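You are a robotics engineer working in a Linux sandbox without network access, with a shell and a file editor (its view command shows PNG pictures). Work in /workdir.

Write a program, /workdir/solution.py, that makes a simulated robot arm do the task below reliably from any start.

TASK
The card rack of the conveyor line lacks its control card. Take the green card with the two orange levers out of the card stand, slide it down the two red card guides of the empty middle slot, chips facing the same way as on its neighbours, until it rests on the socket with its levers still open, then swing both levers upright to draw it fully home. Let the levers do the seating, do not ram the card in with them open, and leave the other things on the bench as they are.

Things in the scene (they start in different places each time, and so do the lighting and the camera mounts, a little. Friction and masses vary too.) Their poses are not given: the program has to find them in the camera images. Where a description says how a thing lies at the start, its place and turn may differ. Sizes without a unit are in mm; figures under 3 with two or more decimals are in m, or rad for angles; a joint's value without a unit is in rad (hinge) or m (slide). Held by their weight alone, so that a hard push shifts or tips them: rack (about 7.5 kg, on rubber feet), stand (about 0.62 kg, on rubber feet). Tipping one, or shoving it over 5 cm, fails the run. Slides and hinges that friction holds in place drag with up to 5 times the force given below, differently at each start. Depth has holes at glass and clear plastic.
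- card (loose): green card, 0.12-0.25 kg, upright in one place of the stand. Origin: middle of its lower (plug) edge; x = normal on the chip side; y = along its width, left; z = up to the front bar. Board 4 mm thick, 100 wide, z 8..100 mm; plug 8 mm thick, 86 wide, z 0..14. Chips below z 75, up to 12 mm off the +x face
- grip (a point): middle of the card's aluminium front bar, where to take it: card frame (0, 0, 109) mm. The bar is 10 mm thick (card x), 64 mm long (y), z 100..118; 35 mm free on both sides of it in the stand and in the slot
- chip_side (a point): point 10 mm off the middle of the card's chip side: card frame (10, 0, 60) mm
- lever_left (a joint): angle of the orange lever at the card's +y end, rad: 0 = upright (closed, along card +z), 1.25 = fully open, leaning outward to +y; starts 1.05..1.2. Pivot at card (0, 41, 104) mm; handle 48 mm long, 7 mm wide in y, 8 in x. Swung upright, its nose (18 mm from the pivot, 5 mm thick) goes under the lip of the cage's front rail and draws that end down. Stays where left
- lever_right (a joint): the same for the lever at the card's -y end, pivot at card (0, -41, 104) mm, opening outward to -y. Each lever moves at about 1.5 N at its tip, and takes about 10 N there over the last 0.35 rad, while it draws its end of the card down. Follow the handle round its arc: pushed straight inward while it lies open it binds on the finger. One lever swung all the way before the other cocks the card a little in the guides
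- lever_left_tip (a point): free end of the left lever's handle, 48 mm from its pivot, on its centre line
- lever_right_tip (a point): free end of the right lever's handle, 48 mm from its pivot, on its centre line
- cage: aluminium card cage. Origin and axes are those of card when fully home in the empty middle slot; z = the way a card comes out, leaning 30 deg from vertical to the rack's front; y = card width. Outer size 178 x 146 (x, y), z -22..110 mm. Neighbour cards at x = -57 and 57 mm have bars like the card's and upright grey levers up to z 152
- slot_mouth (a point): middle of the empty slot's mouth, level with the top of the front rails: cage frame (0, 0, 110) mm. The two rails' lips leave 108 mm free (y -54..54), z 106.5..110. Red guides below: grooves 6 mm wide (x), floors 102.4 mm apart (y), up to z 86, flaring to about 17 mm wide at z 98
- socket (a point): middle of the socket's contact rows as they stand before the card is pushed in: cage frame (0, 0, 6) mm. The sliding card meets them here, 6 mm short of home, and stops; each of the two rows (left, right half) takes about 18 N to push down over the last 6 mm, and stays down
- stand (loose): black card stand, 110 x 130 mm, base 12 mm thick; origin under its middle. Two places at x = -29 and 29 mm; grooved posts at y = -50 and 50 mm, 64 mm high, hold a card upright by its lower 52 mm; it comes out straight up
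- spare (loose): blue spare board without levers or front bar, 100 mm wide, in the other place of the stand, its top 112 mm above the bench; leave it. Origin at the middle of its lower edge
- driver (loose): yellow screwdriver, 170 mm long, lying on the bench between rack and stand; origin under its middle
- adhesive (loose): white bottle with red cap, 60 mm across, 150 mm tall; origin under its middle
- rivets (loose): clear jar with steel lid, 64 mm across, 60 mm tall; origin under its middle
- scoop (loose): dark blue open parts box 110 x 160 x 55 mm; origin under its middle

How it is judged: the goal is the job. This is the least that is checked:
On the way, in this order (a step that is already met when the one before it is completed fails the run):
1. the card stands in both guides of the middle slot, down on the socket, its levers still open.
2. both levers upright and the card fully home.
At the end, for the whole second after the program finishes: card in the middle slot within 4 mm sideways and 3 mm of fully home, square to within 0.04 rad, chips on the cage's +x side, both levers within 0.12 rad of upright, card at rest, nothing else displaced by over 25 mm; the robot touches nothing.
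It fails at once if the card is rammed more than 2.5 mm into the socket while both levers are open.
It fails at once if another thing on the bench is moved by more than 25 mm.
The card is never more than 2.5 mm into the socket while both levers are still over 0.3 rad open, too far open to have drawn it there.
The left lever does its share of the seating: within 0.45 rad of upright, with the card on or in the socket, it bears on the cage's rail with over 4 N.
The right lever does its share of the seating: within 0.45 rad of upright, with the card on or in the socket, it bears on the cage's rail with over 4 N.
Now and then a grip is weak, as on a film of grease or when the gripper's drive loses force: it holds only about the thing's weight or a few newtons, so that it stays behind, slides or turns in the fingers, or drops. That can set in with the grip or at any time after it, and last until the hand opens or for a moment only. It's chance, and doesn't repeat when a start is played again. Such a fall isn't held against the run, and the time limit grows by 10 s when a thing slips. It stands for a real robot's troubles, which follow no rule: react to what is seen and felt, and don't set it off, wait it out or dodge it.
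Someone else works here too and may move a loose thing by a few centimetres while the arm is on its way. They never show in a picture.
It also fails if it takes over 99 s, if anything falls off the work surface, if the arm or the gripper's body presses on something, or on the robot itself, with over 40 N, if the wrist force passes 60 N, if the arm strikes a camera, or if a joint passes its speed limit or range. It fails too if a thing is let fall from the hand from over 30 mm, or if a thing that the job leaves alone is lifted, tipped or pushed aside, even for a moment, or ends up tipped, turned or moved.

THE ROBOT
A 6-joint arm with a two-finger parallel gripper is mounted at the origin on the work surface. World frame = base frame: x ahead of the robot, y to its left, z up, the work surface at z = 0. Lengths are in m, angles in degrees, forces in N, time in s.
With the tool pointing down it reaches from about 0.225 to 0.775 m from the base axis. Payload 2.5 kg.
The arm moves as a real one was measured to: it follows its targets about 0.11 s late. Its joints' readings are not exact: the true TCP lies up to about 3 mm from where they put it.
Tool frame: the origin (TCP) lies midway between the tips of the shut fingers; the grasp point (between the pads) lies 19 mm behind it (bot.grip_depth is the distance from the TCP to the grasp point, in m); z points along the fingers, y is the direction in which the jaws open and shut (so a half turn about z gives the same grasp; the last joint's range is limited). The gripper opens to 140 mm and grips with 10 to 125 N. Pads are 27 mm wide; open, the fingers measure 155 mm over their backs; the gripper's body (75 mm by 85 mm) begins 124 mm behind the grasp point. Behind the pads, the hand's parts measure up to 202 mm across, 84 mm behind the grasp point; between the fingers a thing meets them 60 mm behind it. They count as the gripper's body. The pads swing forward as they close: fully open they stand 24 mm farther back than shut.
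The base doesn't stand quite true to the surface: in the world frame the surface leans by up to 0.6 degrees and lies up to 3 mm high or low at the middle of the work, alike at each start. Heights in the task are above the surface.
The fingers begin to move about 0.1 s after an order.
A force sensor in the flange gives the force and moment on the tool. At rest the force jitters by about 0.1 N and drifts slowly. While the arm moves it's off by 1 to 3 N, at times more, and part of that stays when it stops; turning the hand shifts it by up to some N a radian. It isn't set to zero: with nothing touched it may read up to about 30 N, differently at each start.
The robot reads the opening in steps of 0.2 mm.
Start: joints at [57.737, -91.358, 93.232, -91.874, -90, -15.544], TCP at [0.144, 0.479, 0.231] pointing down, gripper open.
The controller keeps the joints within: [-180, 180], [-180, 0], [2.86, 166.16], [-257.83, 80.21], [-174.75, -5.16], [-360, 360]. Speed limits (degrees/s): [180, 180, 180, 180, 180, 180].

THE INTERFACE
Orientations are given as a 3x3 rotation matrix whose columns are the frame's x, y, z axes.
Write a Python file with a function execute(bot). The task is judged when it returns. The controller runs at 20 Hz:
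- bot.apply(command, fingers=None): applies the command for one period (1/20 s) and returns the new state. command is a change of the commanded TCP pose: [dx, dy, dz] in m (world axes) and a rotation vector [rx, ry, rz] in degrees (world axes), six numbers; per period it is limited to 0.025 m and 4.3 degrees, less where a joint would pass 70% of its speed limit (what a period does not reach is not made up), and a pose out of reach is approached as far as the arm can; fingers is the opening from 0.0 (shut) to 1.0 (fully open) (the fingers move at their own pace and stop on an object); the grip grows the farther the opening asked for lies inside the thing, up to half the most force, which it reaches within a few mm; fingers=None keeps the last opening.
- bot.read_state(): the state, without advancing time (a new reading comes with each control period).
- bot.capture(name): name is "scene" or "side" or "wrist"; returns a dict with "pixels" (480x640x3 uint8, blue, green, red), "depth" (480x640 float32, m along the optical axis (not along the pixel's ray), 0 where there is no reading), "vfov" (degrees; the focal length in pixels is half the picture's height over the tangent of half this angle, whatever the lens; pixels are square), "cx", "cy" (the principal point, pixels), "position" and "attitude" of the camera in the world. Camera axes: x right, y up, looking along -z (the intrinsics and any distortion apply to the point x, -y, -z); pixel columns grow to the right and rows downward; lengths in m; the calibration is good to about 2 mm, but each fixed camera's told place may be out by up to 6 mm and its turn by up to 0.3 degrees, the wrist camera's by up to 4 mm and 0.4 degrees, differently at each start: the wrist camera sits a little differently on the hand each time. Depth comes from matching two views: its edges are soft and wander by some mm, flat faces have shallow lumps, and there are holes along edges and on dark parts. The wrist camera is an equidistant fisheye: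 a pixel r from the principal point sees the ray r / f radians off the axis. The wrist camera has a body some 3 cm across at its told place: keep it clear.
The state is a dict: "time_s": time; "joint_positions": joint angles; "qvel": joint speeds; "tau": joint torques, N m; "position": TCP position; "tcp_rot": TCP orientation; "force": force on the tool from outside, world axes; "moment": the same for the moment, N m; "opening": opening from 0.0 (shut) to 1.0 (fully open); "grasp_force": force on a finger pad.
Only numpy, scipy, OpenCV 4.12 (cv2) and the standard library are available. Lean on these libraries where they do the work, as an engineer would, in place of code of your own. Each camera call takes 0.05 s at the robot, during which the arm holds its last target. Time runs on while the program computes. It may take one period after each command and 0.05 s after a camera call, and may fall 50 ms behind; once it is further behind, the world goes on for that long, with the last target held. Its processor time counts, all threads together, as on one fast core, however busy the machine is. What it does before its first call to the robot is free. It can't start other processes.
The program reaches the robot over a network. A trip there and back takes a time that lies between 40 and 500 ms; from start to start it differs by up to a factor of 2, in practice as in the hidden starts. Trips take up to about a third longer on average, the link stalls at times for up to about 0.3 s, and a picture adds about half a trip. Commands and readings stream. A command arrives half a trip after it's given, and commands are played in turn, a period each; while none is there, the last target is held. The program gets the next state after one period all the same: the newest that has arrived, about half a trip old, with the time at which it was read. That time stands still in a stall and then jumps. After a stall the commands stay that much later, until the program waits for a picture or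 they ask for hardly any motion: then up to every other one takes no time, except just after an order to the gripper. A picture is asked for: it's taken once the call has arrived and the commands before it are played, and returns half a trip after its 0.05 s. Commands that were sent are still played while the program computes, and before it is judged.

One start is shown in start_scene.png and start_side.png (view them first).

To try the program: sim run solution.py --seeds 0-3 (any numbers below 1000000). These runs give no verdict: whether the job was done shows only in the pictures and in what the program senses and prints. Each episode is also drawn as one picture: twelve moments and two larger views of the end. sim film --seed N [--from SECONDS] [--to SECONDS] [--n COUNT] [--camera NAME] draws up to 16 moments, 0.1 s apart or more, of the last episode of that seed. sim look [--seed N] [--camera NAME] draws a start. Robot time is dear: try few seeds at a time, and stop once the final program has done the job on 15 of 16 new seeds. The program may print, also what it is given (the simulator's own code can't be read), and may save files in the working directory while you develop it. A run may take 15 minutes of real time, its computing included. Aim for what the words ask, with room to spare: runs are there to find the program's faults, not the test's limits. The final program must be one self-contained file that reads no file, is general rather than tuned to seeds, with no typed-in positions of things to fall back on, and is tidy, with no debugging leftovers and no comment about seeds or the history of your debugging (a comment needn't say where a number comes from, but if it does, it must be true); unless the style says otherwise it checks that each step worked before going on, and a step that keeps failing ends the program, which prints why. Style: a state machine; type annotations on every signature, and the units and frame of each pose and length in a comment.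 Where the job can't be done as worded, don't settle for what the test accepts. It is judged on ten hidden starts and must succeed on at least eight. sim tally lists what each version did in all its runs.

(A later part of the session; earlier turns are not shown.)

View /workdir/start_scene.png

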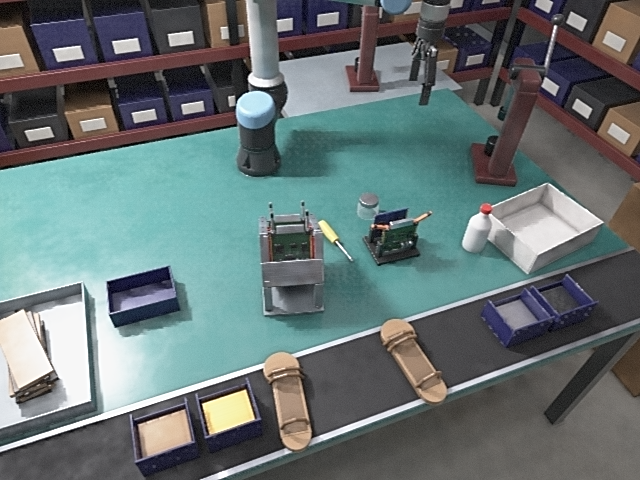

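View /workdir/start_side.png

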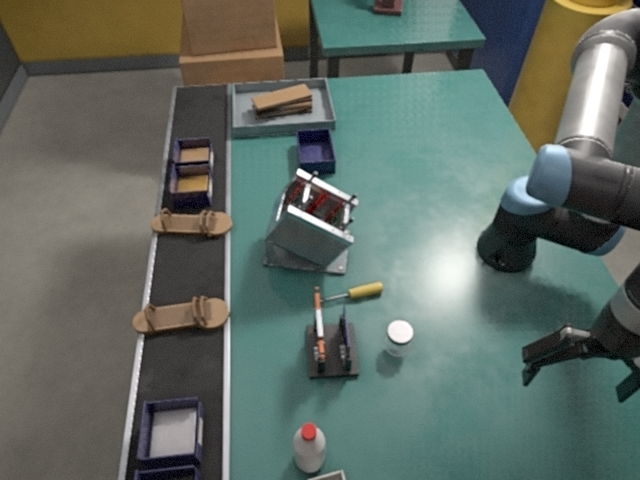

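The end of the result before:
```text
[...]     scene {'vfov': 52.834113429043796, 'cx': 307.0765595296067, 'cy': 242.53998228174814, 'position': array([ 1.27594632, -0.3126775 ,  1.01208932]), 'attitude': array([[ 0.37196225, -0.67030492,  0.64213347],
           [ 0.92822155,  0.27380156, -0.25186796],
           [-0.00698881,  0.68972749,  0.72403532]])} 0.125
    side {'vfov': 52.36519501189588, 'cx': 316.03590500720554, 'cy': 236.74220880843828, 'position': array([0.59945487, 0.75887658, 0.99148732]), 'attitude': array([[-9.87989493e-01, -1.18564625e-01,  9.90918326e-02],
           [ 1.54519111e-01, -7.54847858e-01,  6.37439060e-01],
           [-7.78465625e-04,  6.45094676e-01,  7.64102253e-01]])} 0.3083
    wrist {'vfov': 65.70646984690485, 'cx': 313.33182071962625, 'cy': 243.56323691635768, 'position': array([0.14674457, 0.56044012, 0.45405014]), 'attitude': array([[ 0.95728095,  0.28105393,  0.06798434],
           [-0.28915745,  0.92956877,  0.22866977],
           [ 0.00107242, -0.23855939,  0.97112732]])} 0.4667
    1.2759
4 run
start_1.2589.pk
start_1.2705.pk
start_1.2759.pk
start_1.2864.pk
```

```bash
cd /workdir; cat > u.py <<'E'
import numpy as np, cv2, pickle, glob
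def rays(c,fish):
    f=240/np.tan(np.radians(c['vfov'])/2)
    u,v=np.meshgrid(np.arange(640.),np.arange(480.))
    x=(u-c['cx'])/f; y=(v-c['cy'])/f
    if fish:
        r=np.hypot(x,y)+1e-9; k=np.tan(r)/r; x=x*k;y=y*k
    return np.dstack([x,-y,-np.ones_like(x)])
def cloud(c,fish=False):
    return (rays(c,fish)*c['depth'][...,None])@c['attitude'].T+c['position']
def ortho(P,C,lo,hi,res):
    ij=((P[:,:2]-lo)/res).astype(int); n=((np.array(hi)-lo)/res).astype(int)
    ok=(ij>=0).all(1)&(ij<n).all(1); ij=ij[ok];P=P[ok];C=C[ok]
    o=np.argsort(P[:,2]); im=np.zeros((n[0],n[1],3),np.uint8); h=np.full((n[0],n[1]),np.nan)
    im[ij[o,0],ij[o,1]]=C[o]; h[ij[o,0],ij[o,1]]=P[o,2]
    return im,h
def cm(h,a,b):
    im=cv2.applyColorMap(np.clip((np.nan_to_num(h)-a)/(b-a)*255,0,255).astype(np.uint8),cv2.COLORMAP_TURBO); im[np.isnan(h)]=0; return im
E
python3 -c "
from u import *
rows=[]
for f in sorted(glob.glob('d/start*')):
    o=pickle.load(open(f,'rb'));P=[];C=[]
    for n in('scene','side'):
        m=o[n]['depth']>0;P.append(cloud(o[n])[m]);C.append(o[n]['pixels'][m])
    P=np.vstack(P);C=np.vstack(C);k=P[:,2]<.35
    im,h=ortho(P[k],C[k],np.array([.15,-.6]),[.9,.6],.003)
    rows.append(np.hstack([im,cm(h,0,.28)]))
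cv2.imwrite('m.png',cv2.resize(np.vstack(rows),None,fx=1.8,fy=1.8,interpolation=0))
"
```

View /workdir/m.png

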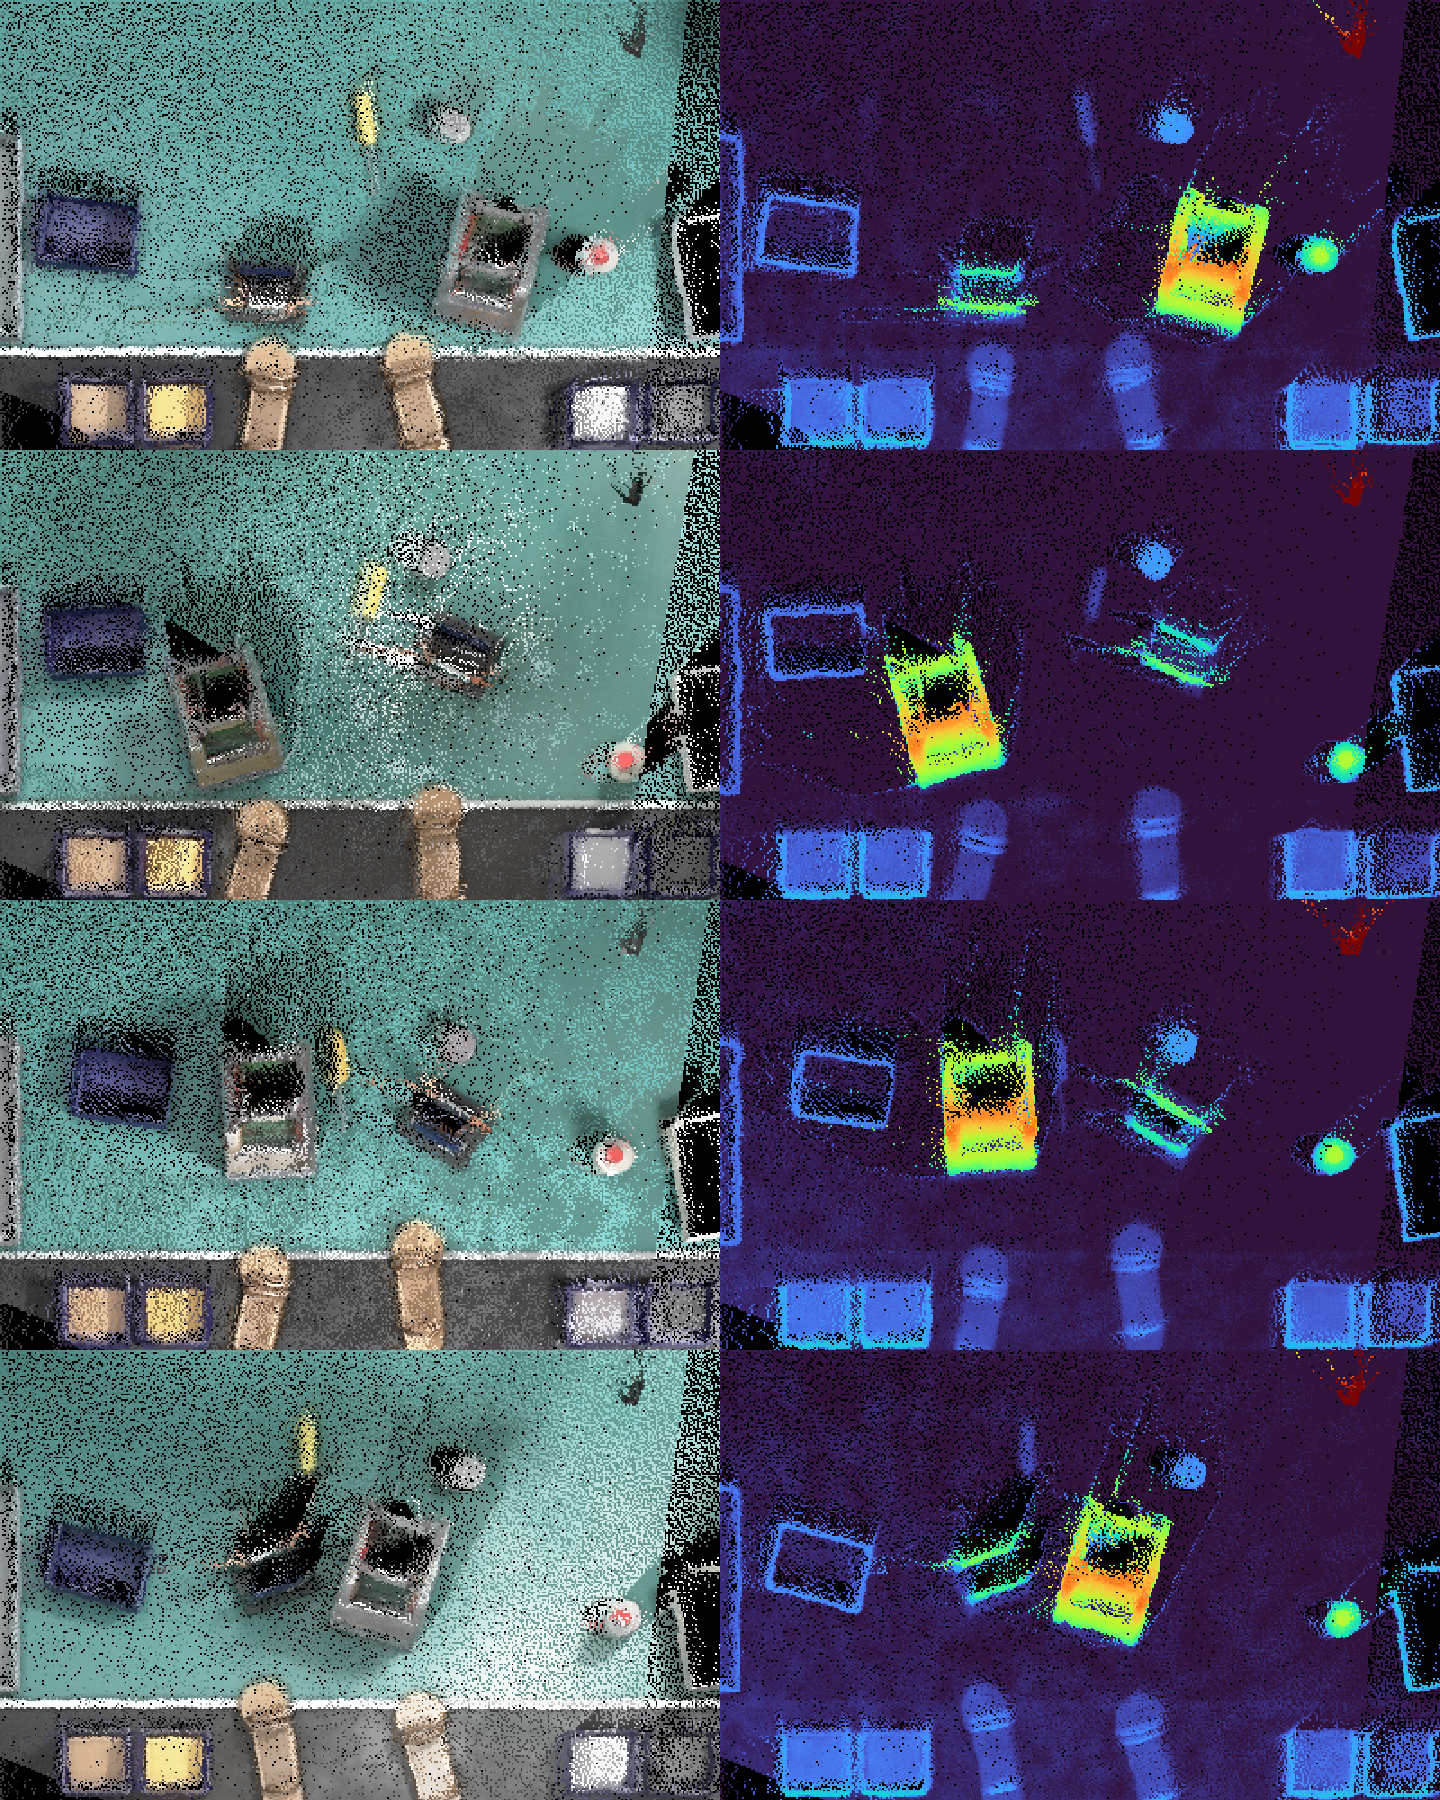

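```bash
cd /workdir; cat > c.py <<'E'
from u import *
from scipy import ndimage as ni
def coarse(o,dbg=False):
    P=[];C=[]
    for n in('scene','side'):
        d=o[n]['depth']
        m=(d>0); P.append(cloud(o[n])[m]);C.append(cv2.cvtColor(o[n]['pixels'],cv2.COLOR_BGR2HSV)[m])
    P=np.vstack(P);C=np.vstack(C);r=np.hypot(P[:,0],P[:,1])
    k=(r>.25)&(r<.85)&(P[:,0]>.2)&(P[:,2]>.08)&(P[:,2]<.3); P=P[k];C=C[k]
    ij=((P[:,:2]-[0,-.9])/.006).astype(int)
    hi=P[:,2]>.15
    g=np.zeros((150,300),int); np.add.at(g,tuple(ij[hi].T),1)
    m=ni.binary_opening(ni.binary_fill_holes(ni.binary_closing(g>=2,iterations=2)),np.ones((4,4)))
    L,n=ni.label(m); a=np.bincount(L.ravel())[1:]
    sel=(L[tuple(ij.T)]==a.argmax()+1)&hi
    (cx,cy),(w,h),an=cv2.minAreaRect(P[sel,:2].astype(np.float32))
    if w<h: an+=90;w,h=h,w
    an=(an+90)%180-90
    org=(C[:,0]>=4)&(C[:,0]<=20)&(C[:,1]>90)&(C[:,2]>110)&(P[:,2]<.16)&(np.hypot(P[:,0]-cx,P[:,1]-cy)>.1)
    Q=P[org]
    from scipy.spatial import cKDTree
    t=cKDTree(Q[:,:2]); cnt=t.query_ball_point(Q[:,:2],.16,return_length=True)
    if dbg: print(a,cx,cy,w,h,an,P[sel,2].max(),len(Q))
    return (cx,cy,an),Q,P,C
if __name__=='__main__':
    rows=[]
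    for f in sorted(glob.glob('d/start*')):
        o=pickle.load(open(f,'rb')); r,Q,P,C=coarse(o,True)
        im,h=ortho(P,np.full_like(C,100),np.array([.15,-.6]),[.9,.6],.003)
        ij=((Q[:,:2]-[.15,-.6])/.003).astype(int).clip(0,[249,399]); im[ij[:,0],ij[:,1]]=(0,128,255)
        rows.append(im)
    cv2.imwrite('m.png',cv2.resize(np.vstack([np.hstack(rows[:2]),np.hstack(rows[2:])]),None,fx=2,fy=2,interpolation=0))
E
python3 c.py
```

View /workdir/m.png

```text
[ 16 481] 0.5910617709159851 0.21707573533058167 0.1549280285835266 0.1495993584394455 75.50659942626953 0.2294270925252263 37
[396] 0.5964927077293396 -0.2227519452571869 0.1640937477350235 0.13741284608840942 -74.68710327148438 0.22445630702146246 97
[ 16 507] 0.5002192854881287 -0.15353119373321533 0.1597374677658081 0.1565869003534317 -86.17810654640198 0.22735745427784948 101
[ 46 406] 0.5366114377975464 0.04502258077263832 0.15239129960536957 0.13014847040176392 74.75068664550781 0.22478444189760016 36
```

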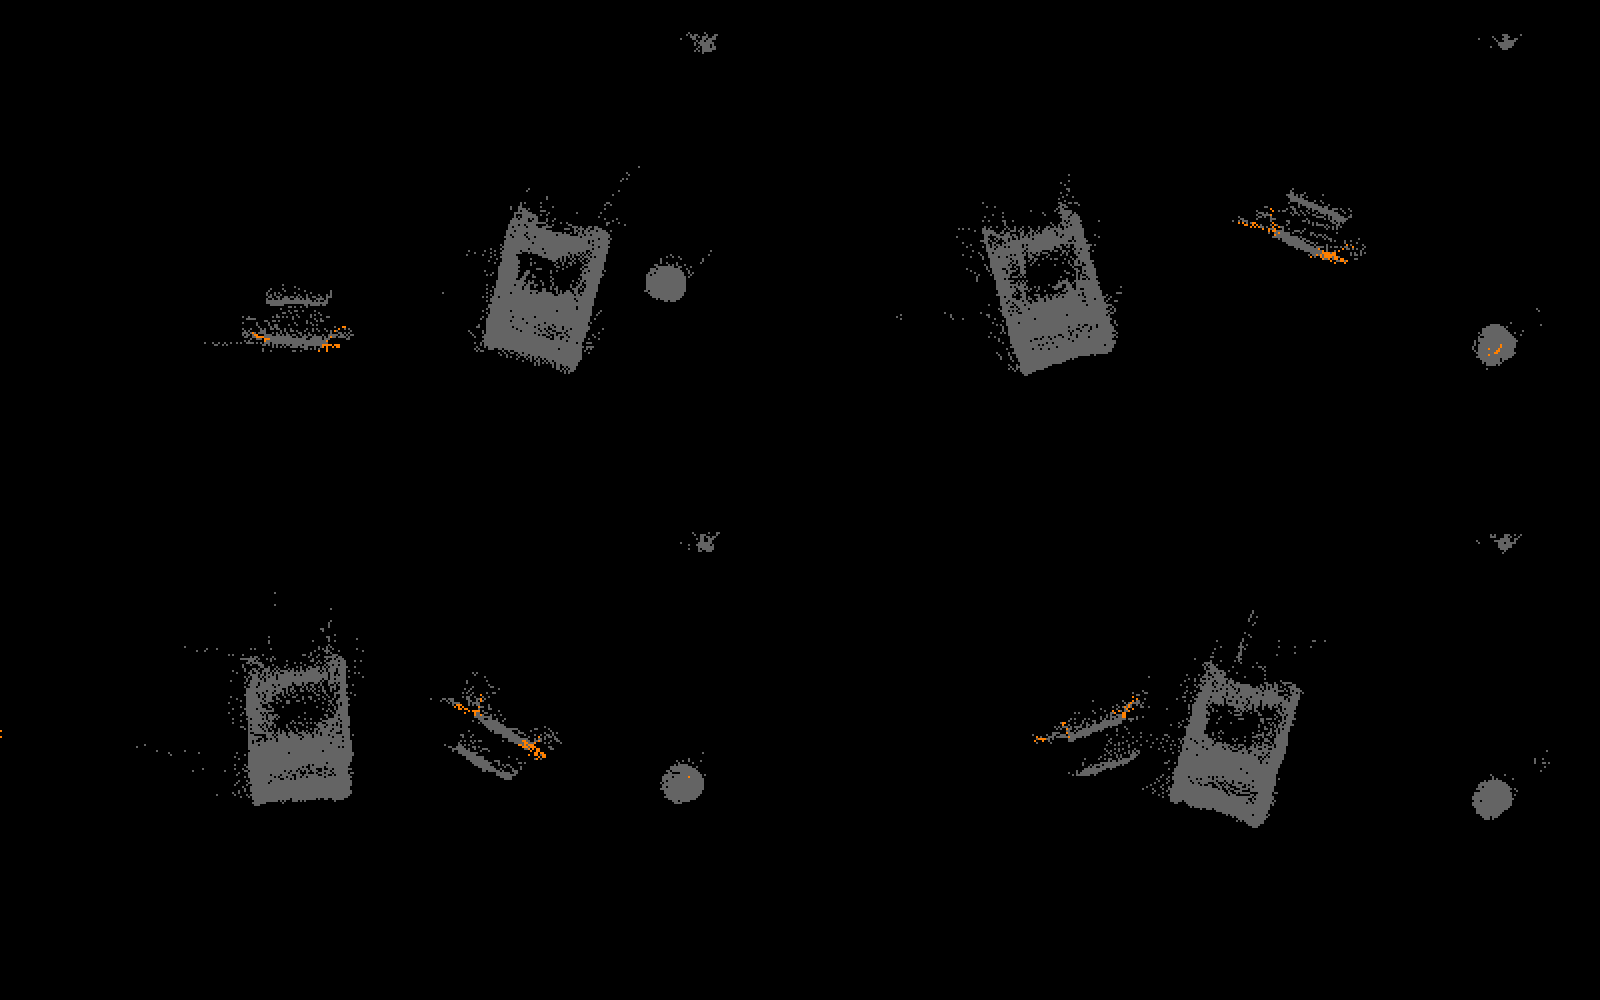

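```bash
cd /workdir; cat > e1.py <<'E'
import numpy as np, pickle, cv2
from scipy import ndimage as ni
from scipy.spatial.transform import Rotation as Ro
def cloud(c):
    f=240/np.tan(np.radians(c['vfov'])/2)
    u,v=np.meshgrid(np.arange(640.),np.arange(480.))
    x=(u-c['cx'])/f; y=(v-c['cy'])/f
    return (np.dstack([x,-y,-np.ones_like(x)])*c['depth'][...,None])@c['attitude'].T+c['position']
def coarse(o):
    P=[];C=[]
    for n in('scene','side'):
        m=o[n]['depth']>0; P.append(cloud(o[n])[m]);C.append(cv2.cvtColor(o[n]['pixels'],cv2.COLOR_BGR2HSV)[m])
    P=np.vstack(P);C=np.vstack(C);r=np.hypot(P[:,0],P[:,1])
    k=(r>.25)&(r<.85)&(P[:,0]>.2)&(P[:,2]>.10)&(P[:,2]<.3); P=P[k];C=C[k]
    ij=((P[:,:2]-[0,-.9])/.006).astype(int)
    g=np.zeros((150,300),int); np.add.at(g,tuple(ij.T),1)
    m=ni.binary_opening(ni.binary_fill_holes(g>=2),np.ones((5,5)))
    L,n=ni.label(m); a=np.bincount(L.ravel())[1:]
    sel=(L[tuple(ij.T)]==a.argmax()+1)
    (cx,cy),(w,h),an=cv2.minAreaRect(P[sel,:2].astype(np.float32))
    an=np.radians((an+45)%90-45)
    top=P[sel&(P[:,2]>.205)]; f=np.array([np.cos(an),np.sin(an),0]); l=np.array([-f[1],f[0],0])
    mouth=f*(np.median(top@f)-.068)+l*(np.array([cx,cy,0])@l)+[0,0,.178]
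    org=(C[:,0]>=6)&(C[:,0]<=20)&(C[:,1]>90)&(C[:,2]>110)&(P[:,2]<.145)&(np.hypot(P[:,0]-cx,P[:,1]-cy)>.11)
    Q=P[org,:2]; Q=Q[np.linalg.norm(Q-np.median(Q,0),axis=1)<.18]
    v=np.linalg.svd(Q-Q.mean(0))[2][0]; t=(Q-Q.mean(0))@v; c=Q.mean(0)+v*(np.percentile(t,3)+np.percentile(t,97))/2
    if v[1]<0:v=-v
    return mouth,an,c,np.arctan2(-v[0],v[1])
def execute(bot):
    o={n:bot.capture(n) for n in('scene','side','wrist')}
    mouth,an,c,ca=coarse(o); print(mouth,np.degrees(an),c,np.degrees(ca)); o['coarse']=(mouth,an,c,ca)
    s=bot.read_state(); cur=[s['position'].copy(),s['tcp_rot'].copy()]; log=[]
    def go(p,R,fing=None):
        d=p-cur[0]; rv=Ro.from_matrix(R@cur[1].T).as_rotvec(degrees=True)
        n=int(max(np.linalg.norm(d)/.009,np.linalg.norm(rv)/2.3,10))+1
        w=np.diff((1-np.cos(np.linspace(0,np.pi,n+1)))/2)
        for k in w: log.append(bot.apply(np.r_[d*k,rv*k],fing))
        for k in range(10): log.append(bot.apply(np.zeros(6),fing))
        cur[:]=[p.copy(),R.copy()]
    def shot(name):
        o[name]=bot.capture('wrist'); s=bot.apply(np.zeros(6)); o[name]['s']=s
        print(name,round(s['time_s'],2),((s['position']-cur[0])*1e3).round(2),Ro.from_matrix(s['tcp_rot']@cur[1].T).as_rotvec(degrees=True).round(2),s['joint_positions'].round(0),s['force'].round(1),s['opening'])
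    D=np.array([[0,1,0],[1,0,0],[0,0,-1.]]); Z=lambda a:Ro.from_euler('z',a).as_matrix()
    go(cur[0]+[0,0,.09],cur[1])
    K=Z(ca); cp=np.r_[c,.13]
    go(cp+[0,0,.19],K@D); shot('c0')
    go(cp+[0,0,.05],K@D); shot('c1')
    go(cp+[0,0,.05],K@Z(-np.pi/2)@D); shot('c2')
    go(cp+[0,0,.05],K@D,.28); shot('c3')
    go(cp+[0,0,.19],K@D,0); shot('c4')
    G=Z(an)@Ro.from_euler('y',-30,degrees=True).as_matrix()
    go(mouth+G[:,2]*.16,G@D,1); shot('r0')
    go(mouth+G[:,2]*.07-G[:,1]*.03,G@D,1); shot('r1')
    go(mouth+G[:,2]*.07,G@Z(-np.pi/2)@D,1); shot('r2')
    go(mouth+G[:,2]*.07,G@Z(-np.pi/2)@D,0); shot('r3')
    o['side2']=bot.capture('side');o['scene2']=bot.capture('scene');o['log']=log
    pickle.dump(o,open('/workdir/d/v_%.4f.pk'%o['scene']['position'][0],'wb'))
E
python3 -c "
from e1 import *
import glob
for f in sorted(glob.glob('d/start*')): print(coarse(pickle.load(open(f,'rb'))))"; sim run e1.py --seeds 1
```

```text
(array([0.53445601, 0.22915069, 0.178     ]), np.float64(-0.23955679953286213), array([ 0.66237569, -0.15487781]), np.float64(-0.1272541359509491))
(array([ 0.55200637, -0.23165303,  0.178     ]), np.float64(0.24967885898025124), array([0.51304454, 0.14906441]), np.float64(-0.4056962895541762))
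(array([ 0.45607356, -0.15460467,  0.178     ]), np.float64(0.05404932869872731), array([0.49432024, 0.15454653]), np.float64(-0.5457147353653536))
(array([0.46884743, 0.06351757, 0.178     ]), np.float64(-0.27541852729770566), array([ 0.48664834, -0.167522  ]), np.float64(0.3417855921478975))
seed 1: ran (23.85 s)
  peaks (forces smoothed over 0.04 s; joint_speed as a share of its limit): {'wrist_N': 1.69, 'joint_speed': 0.41}
  printed:
    [ 0.55200637 -0.23165303  0.178     ] 14.30554485321045 [0.51304454 0.14906441] -23.244685155571684
    c0 5.17 [ 0.    0.01 -0.  ] [-0. -0.  0.] [  2. -86.  74. -79. -90. -65.] [ 0.3 -9.  -4.2] 0.9995571428571428
    c1 6.72 [ 0.    0.01 -0.01] [-0. -0. -0.] [  2. -86.  95. -99. -90. -65.] [-0.1 -9.1 -4.1] 0.9995571428571428
    c2 9.47 [ 0.01  0.01 -0.  ] [-0. -0.  0.] [  2. -86.  95. -99. -90.  25.] [-8.6 -6.8 -3.5] 0.9995571428571428
    c3 12.22 [ 0.   -0.   -0.01] [-0.  0. -0.] [  2. -86.  95. -99. -90. -65.] [ 0.9 -9.9 -4.1] 0.2798285714285714
    c4 13.77 [ 0.01 -0.   -0.01] [-0. -0. -0.] [  2. -86.  74. -79. -90. -65.] [ 1.3 -8.8 -3.9] 0.0
    r0 16.77 [ 0.    0.01 -0.01] [ 0.  0. -0.] [ -62. -102.   99.  -95.  -61. -164.] [ 0.1 -6.6 -1.8] 0.9995571428571428
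    r1 18.08 [ 0.  0. -0.] [-0. -0. -0.] [ -57.  -94.  104. -110.  -62. -159.] [ 0.4 -6.4 -1.8] 0.9995571428571428
    r2 20.83 [ 0.    0.01 -0.01] [ 0.  0. -0.] [ -56.  -97.  107. -111.  -62.  -68.] [ -7.1 -10.9  -7.2] 0.9995571428571428
    r3 22.1 [ 0.    0.01 -0.01] [0. 0. 0.] [ -56.  -97.  107. -111.  -62.  -68.] [ -7.  -10.7  -7.2] 0.0
seed 1 drawn, picture: /workdir/pics/film_5_1.png
1 run
```

```bash
cd /workdir; python3 -c "
from u import *
o=pickle.load(open('d/v_1.2705.pk','rb'))
for nm,ks in(('m',['c0','c1','c2','c3']),('n',['r0','r1','r2','r3'])):
  im=[o[k]['pixels'] for k in ks]
  cv2.imwrite(nm+'.png',cv2.resize(np.vstack([np.hstack(im[:2]),np.hstack(im[2:])]),None,fx=1.5,fy=1.5,interpolation=cv2.INTER_CUBIC))
"
```

View /workdir/m.png

View /workdir/n.png

View /workdir/pics/film_5_1.png

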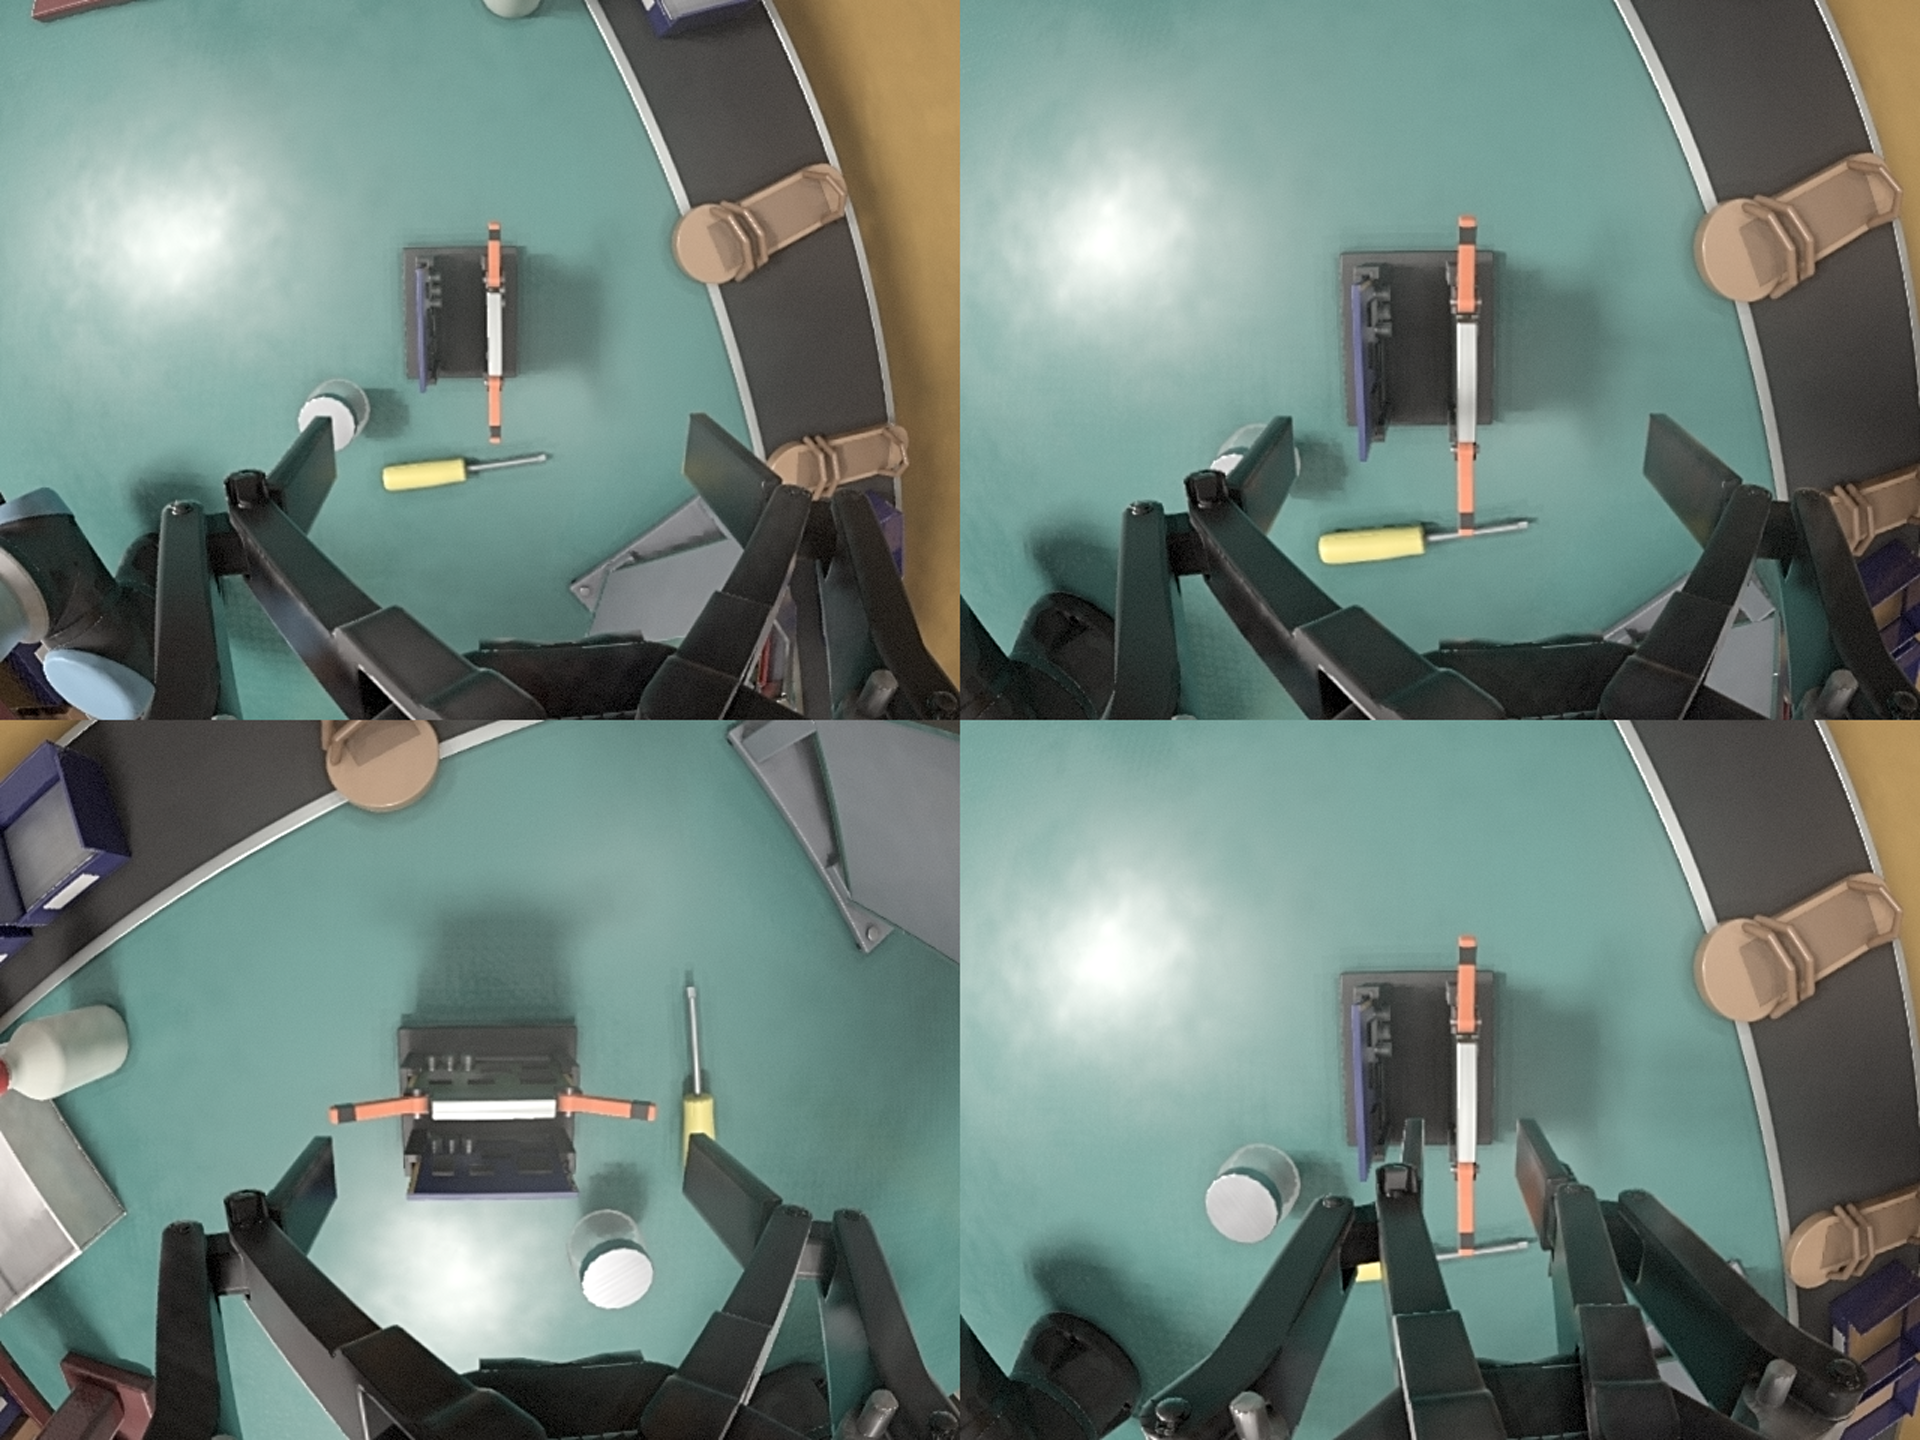

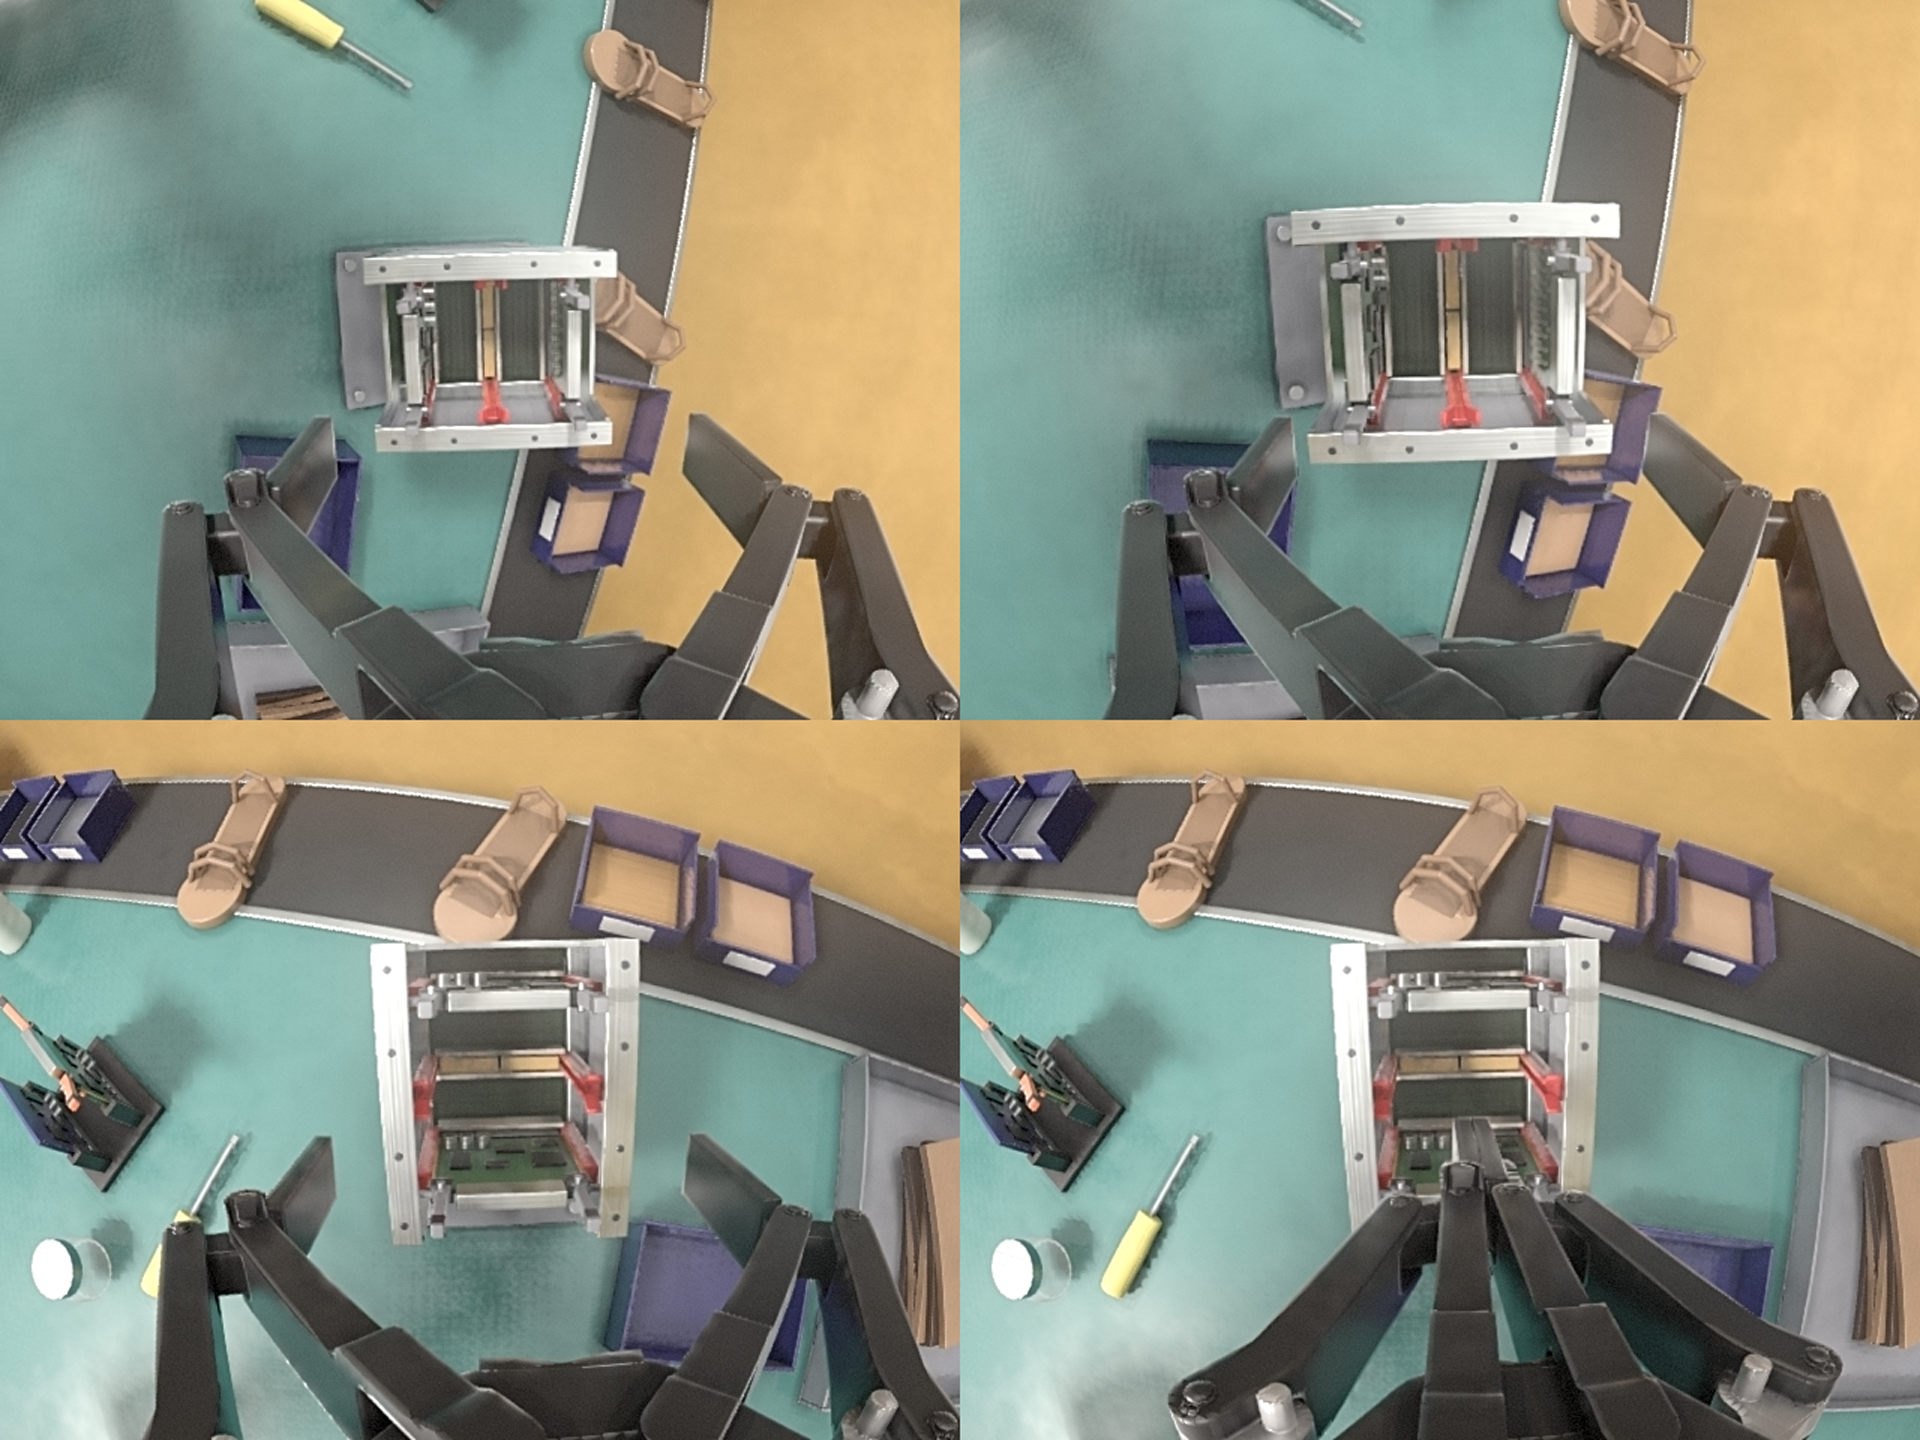

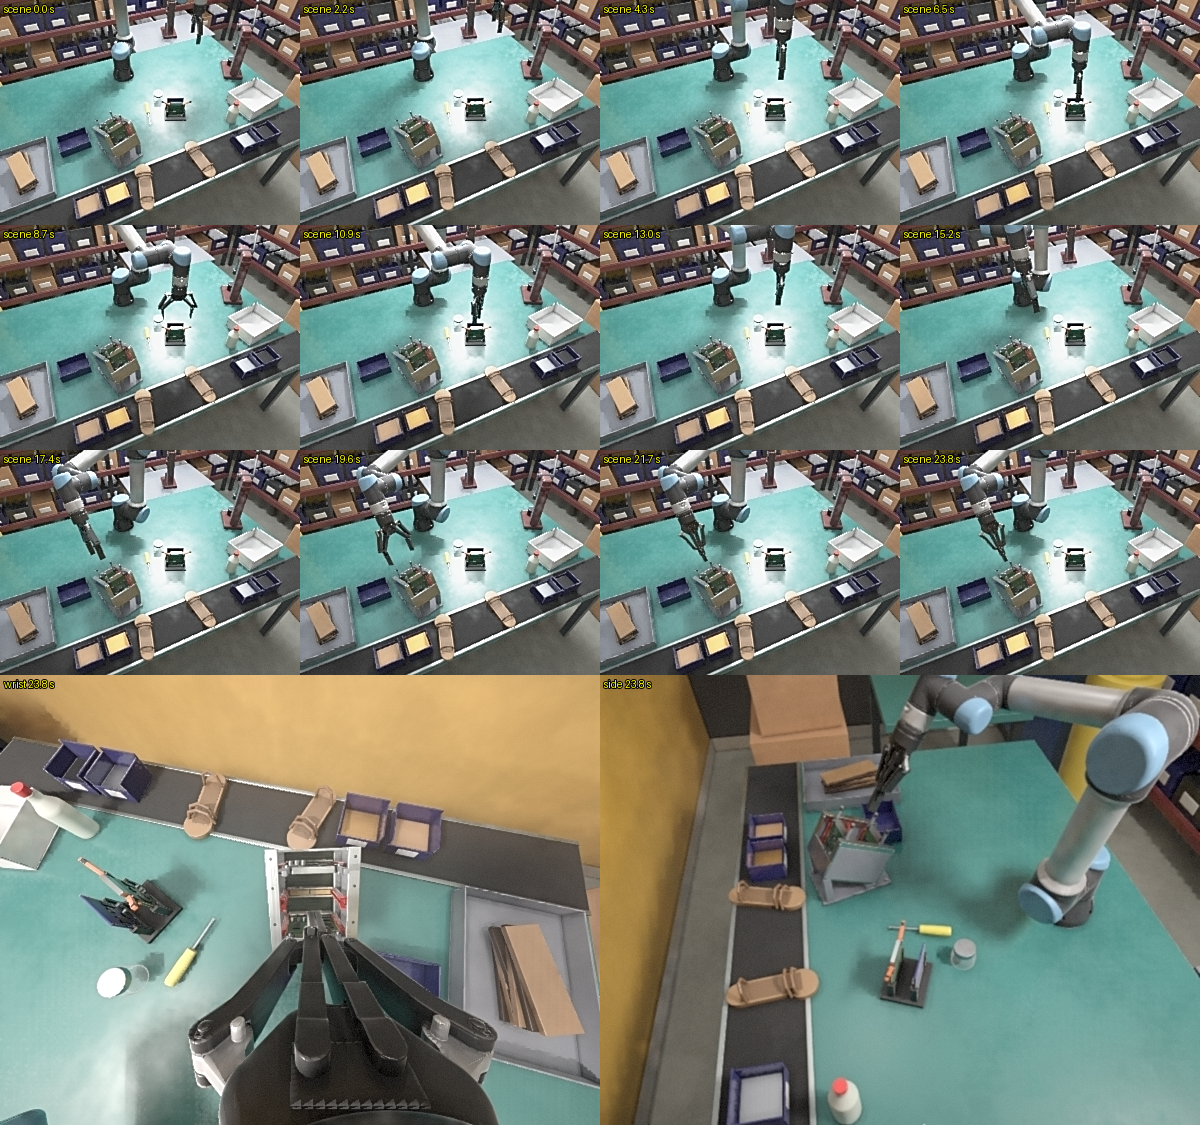

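```bash
cd /workdir; cat >> u.py <<'E'
from scipy.spatial.transform import Rotation as Ro
def proj(c,P,fish=True):
    f=240/np.tan(np.radians(c['vfov'])/2)
    q=(P-c['position'])@c['attitude']; x=q[...,0];y=-q[...,1];z=-q[...,2]
    r=np.hypot(x,y)+1e-12; k=np.arctan2(r,z)/r if fish else 1/z
    return np.stack([c['cx']+f*x*k,c['cy']+f*y*k],-1)
def rect(c,p,R,hx,hy,res):
    X,Y=np.meshgrid(np.arange(-hx,hx,res),np.arange(hy,-hy,-res))
    P=p+X[...,None]*R[:,0]+Y[...,None]*R[:,1]
    uv=proj(c,P).astype(np.float32)
    return cv2.remap(c['pixels'],uv[...,0],uv[...,1],cv2.INTER_CUBIC),uv
E
python3 -c "
from u import *
o=pickle.load(open('d/v_1.2705.pk','rb'))
mouth,an,c,ca=o['coarse']
G=Ro.from_euler('z',an).as_matrix()@Ro.from_euler('y',-30,degrees=True).as_matrix()
rows=[]
for k in ('r0','r1','r2'):
    P=(cloud(o[k],True)-mouth)@G; ok=o[k]['depth']>0
    m=ok&(abs(P[...,0])<.08)&(abs(abs(P[...,1])-.064)<.005)&(abs(P[...,2])<.012)
    A=np.c_[P[m][:,:2],np.ones(m.sum())]; w=np.linalg.lstsq(A,P[m][:,2],rcond=None)[0]; print(k,w,np.std(A@w-P[m][:,2]),np.median(P[m][:,2]))
    im,uv=rect(o[k],mouth+G[:,2]*np.median(P[m][:,2]),G,.11,.09,.0004)
    h=np.where(ok,P[...,2],np.nan).astype(np.float32)
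    rows.append(np.hstack([im,cm(cv2.remap(h,uv[...,0],uv[...,1],0),-.015,.015)]))
cv2.imwrite('m.png',np.vstack(rows))
rows=[]
K=Ro.from_euler('z',ca).as_matrix()
for k in ('c0','c1','c2'):
    P=cloud(o[k],True); ok=o[k]['depth']>0
    im,uv=rect(o[k],np.r_[c,.13],K,.08,.11,.0004)
    h=np.where(ok,P[...,2],np.nan).astype(np.float32)
    rows.append(np.vstack([im,cm(cv2.remap(h,uv[...,0],uv[...,1],0),.1,.15)]))
cv2.imwrite('n.png',np.hstack(rows))
"
```

View /workdir/m.png

View /workdir/n.png

```text
r0 [ 0.00672655 -0.00751061 -0.00405929] 0.002634434258901151 -0.003644145890688168
r1 [ 0.00523774 -0.00659361 -0.00415006] 0.0021794899269316896 -0.0038110289378316046
r2 [ 0.0043666   0.00062351 -0.00355399] 0.0008468283515300608 -0.0035028604471287984
```

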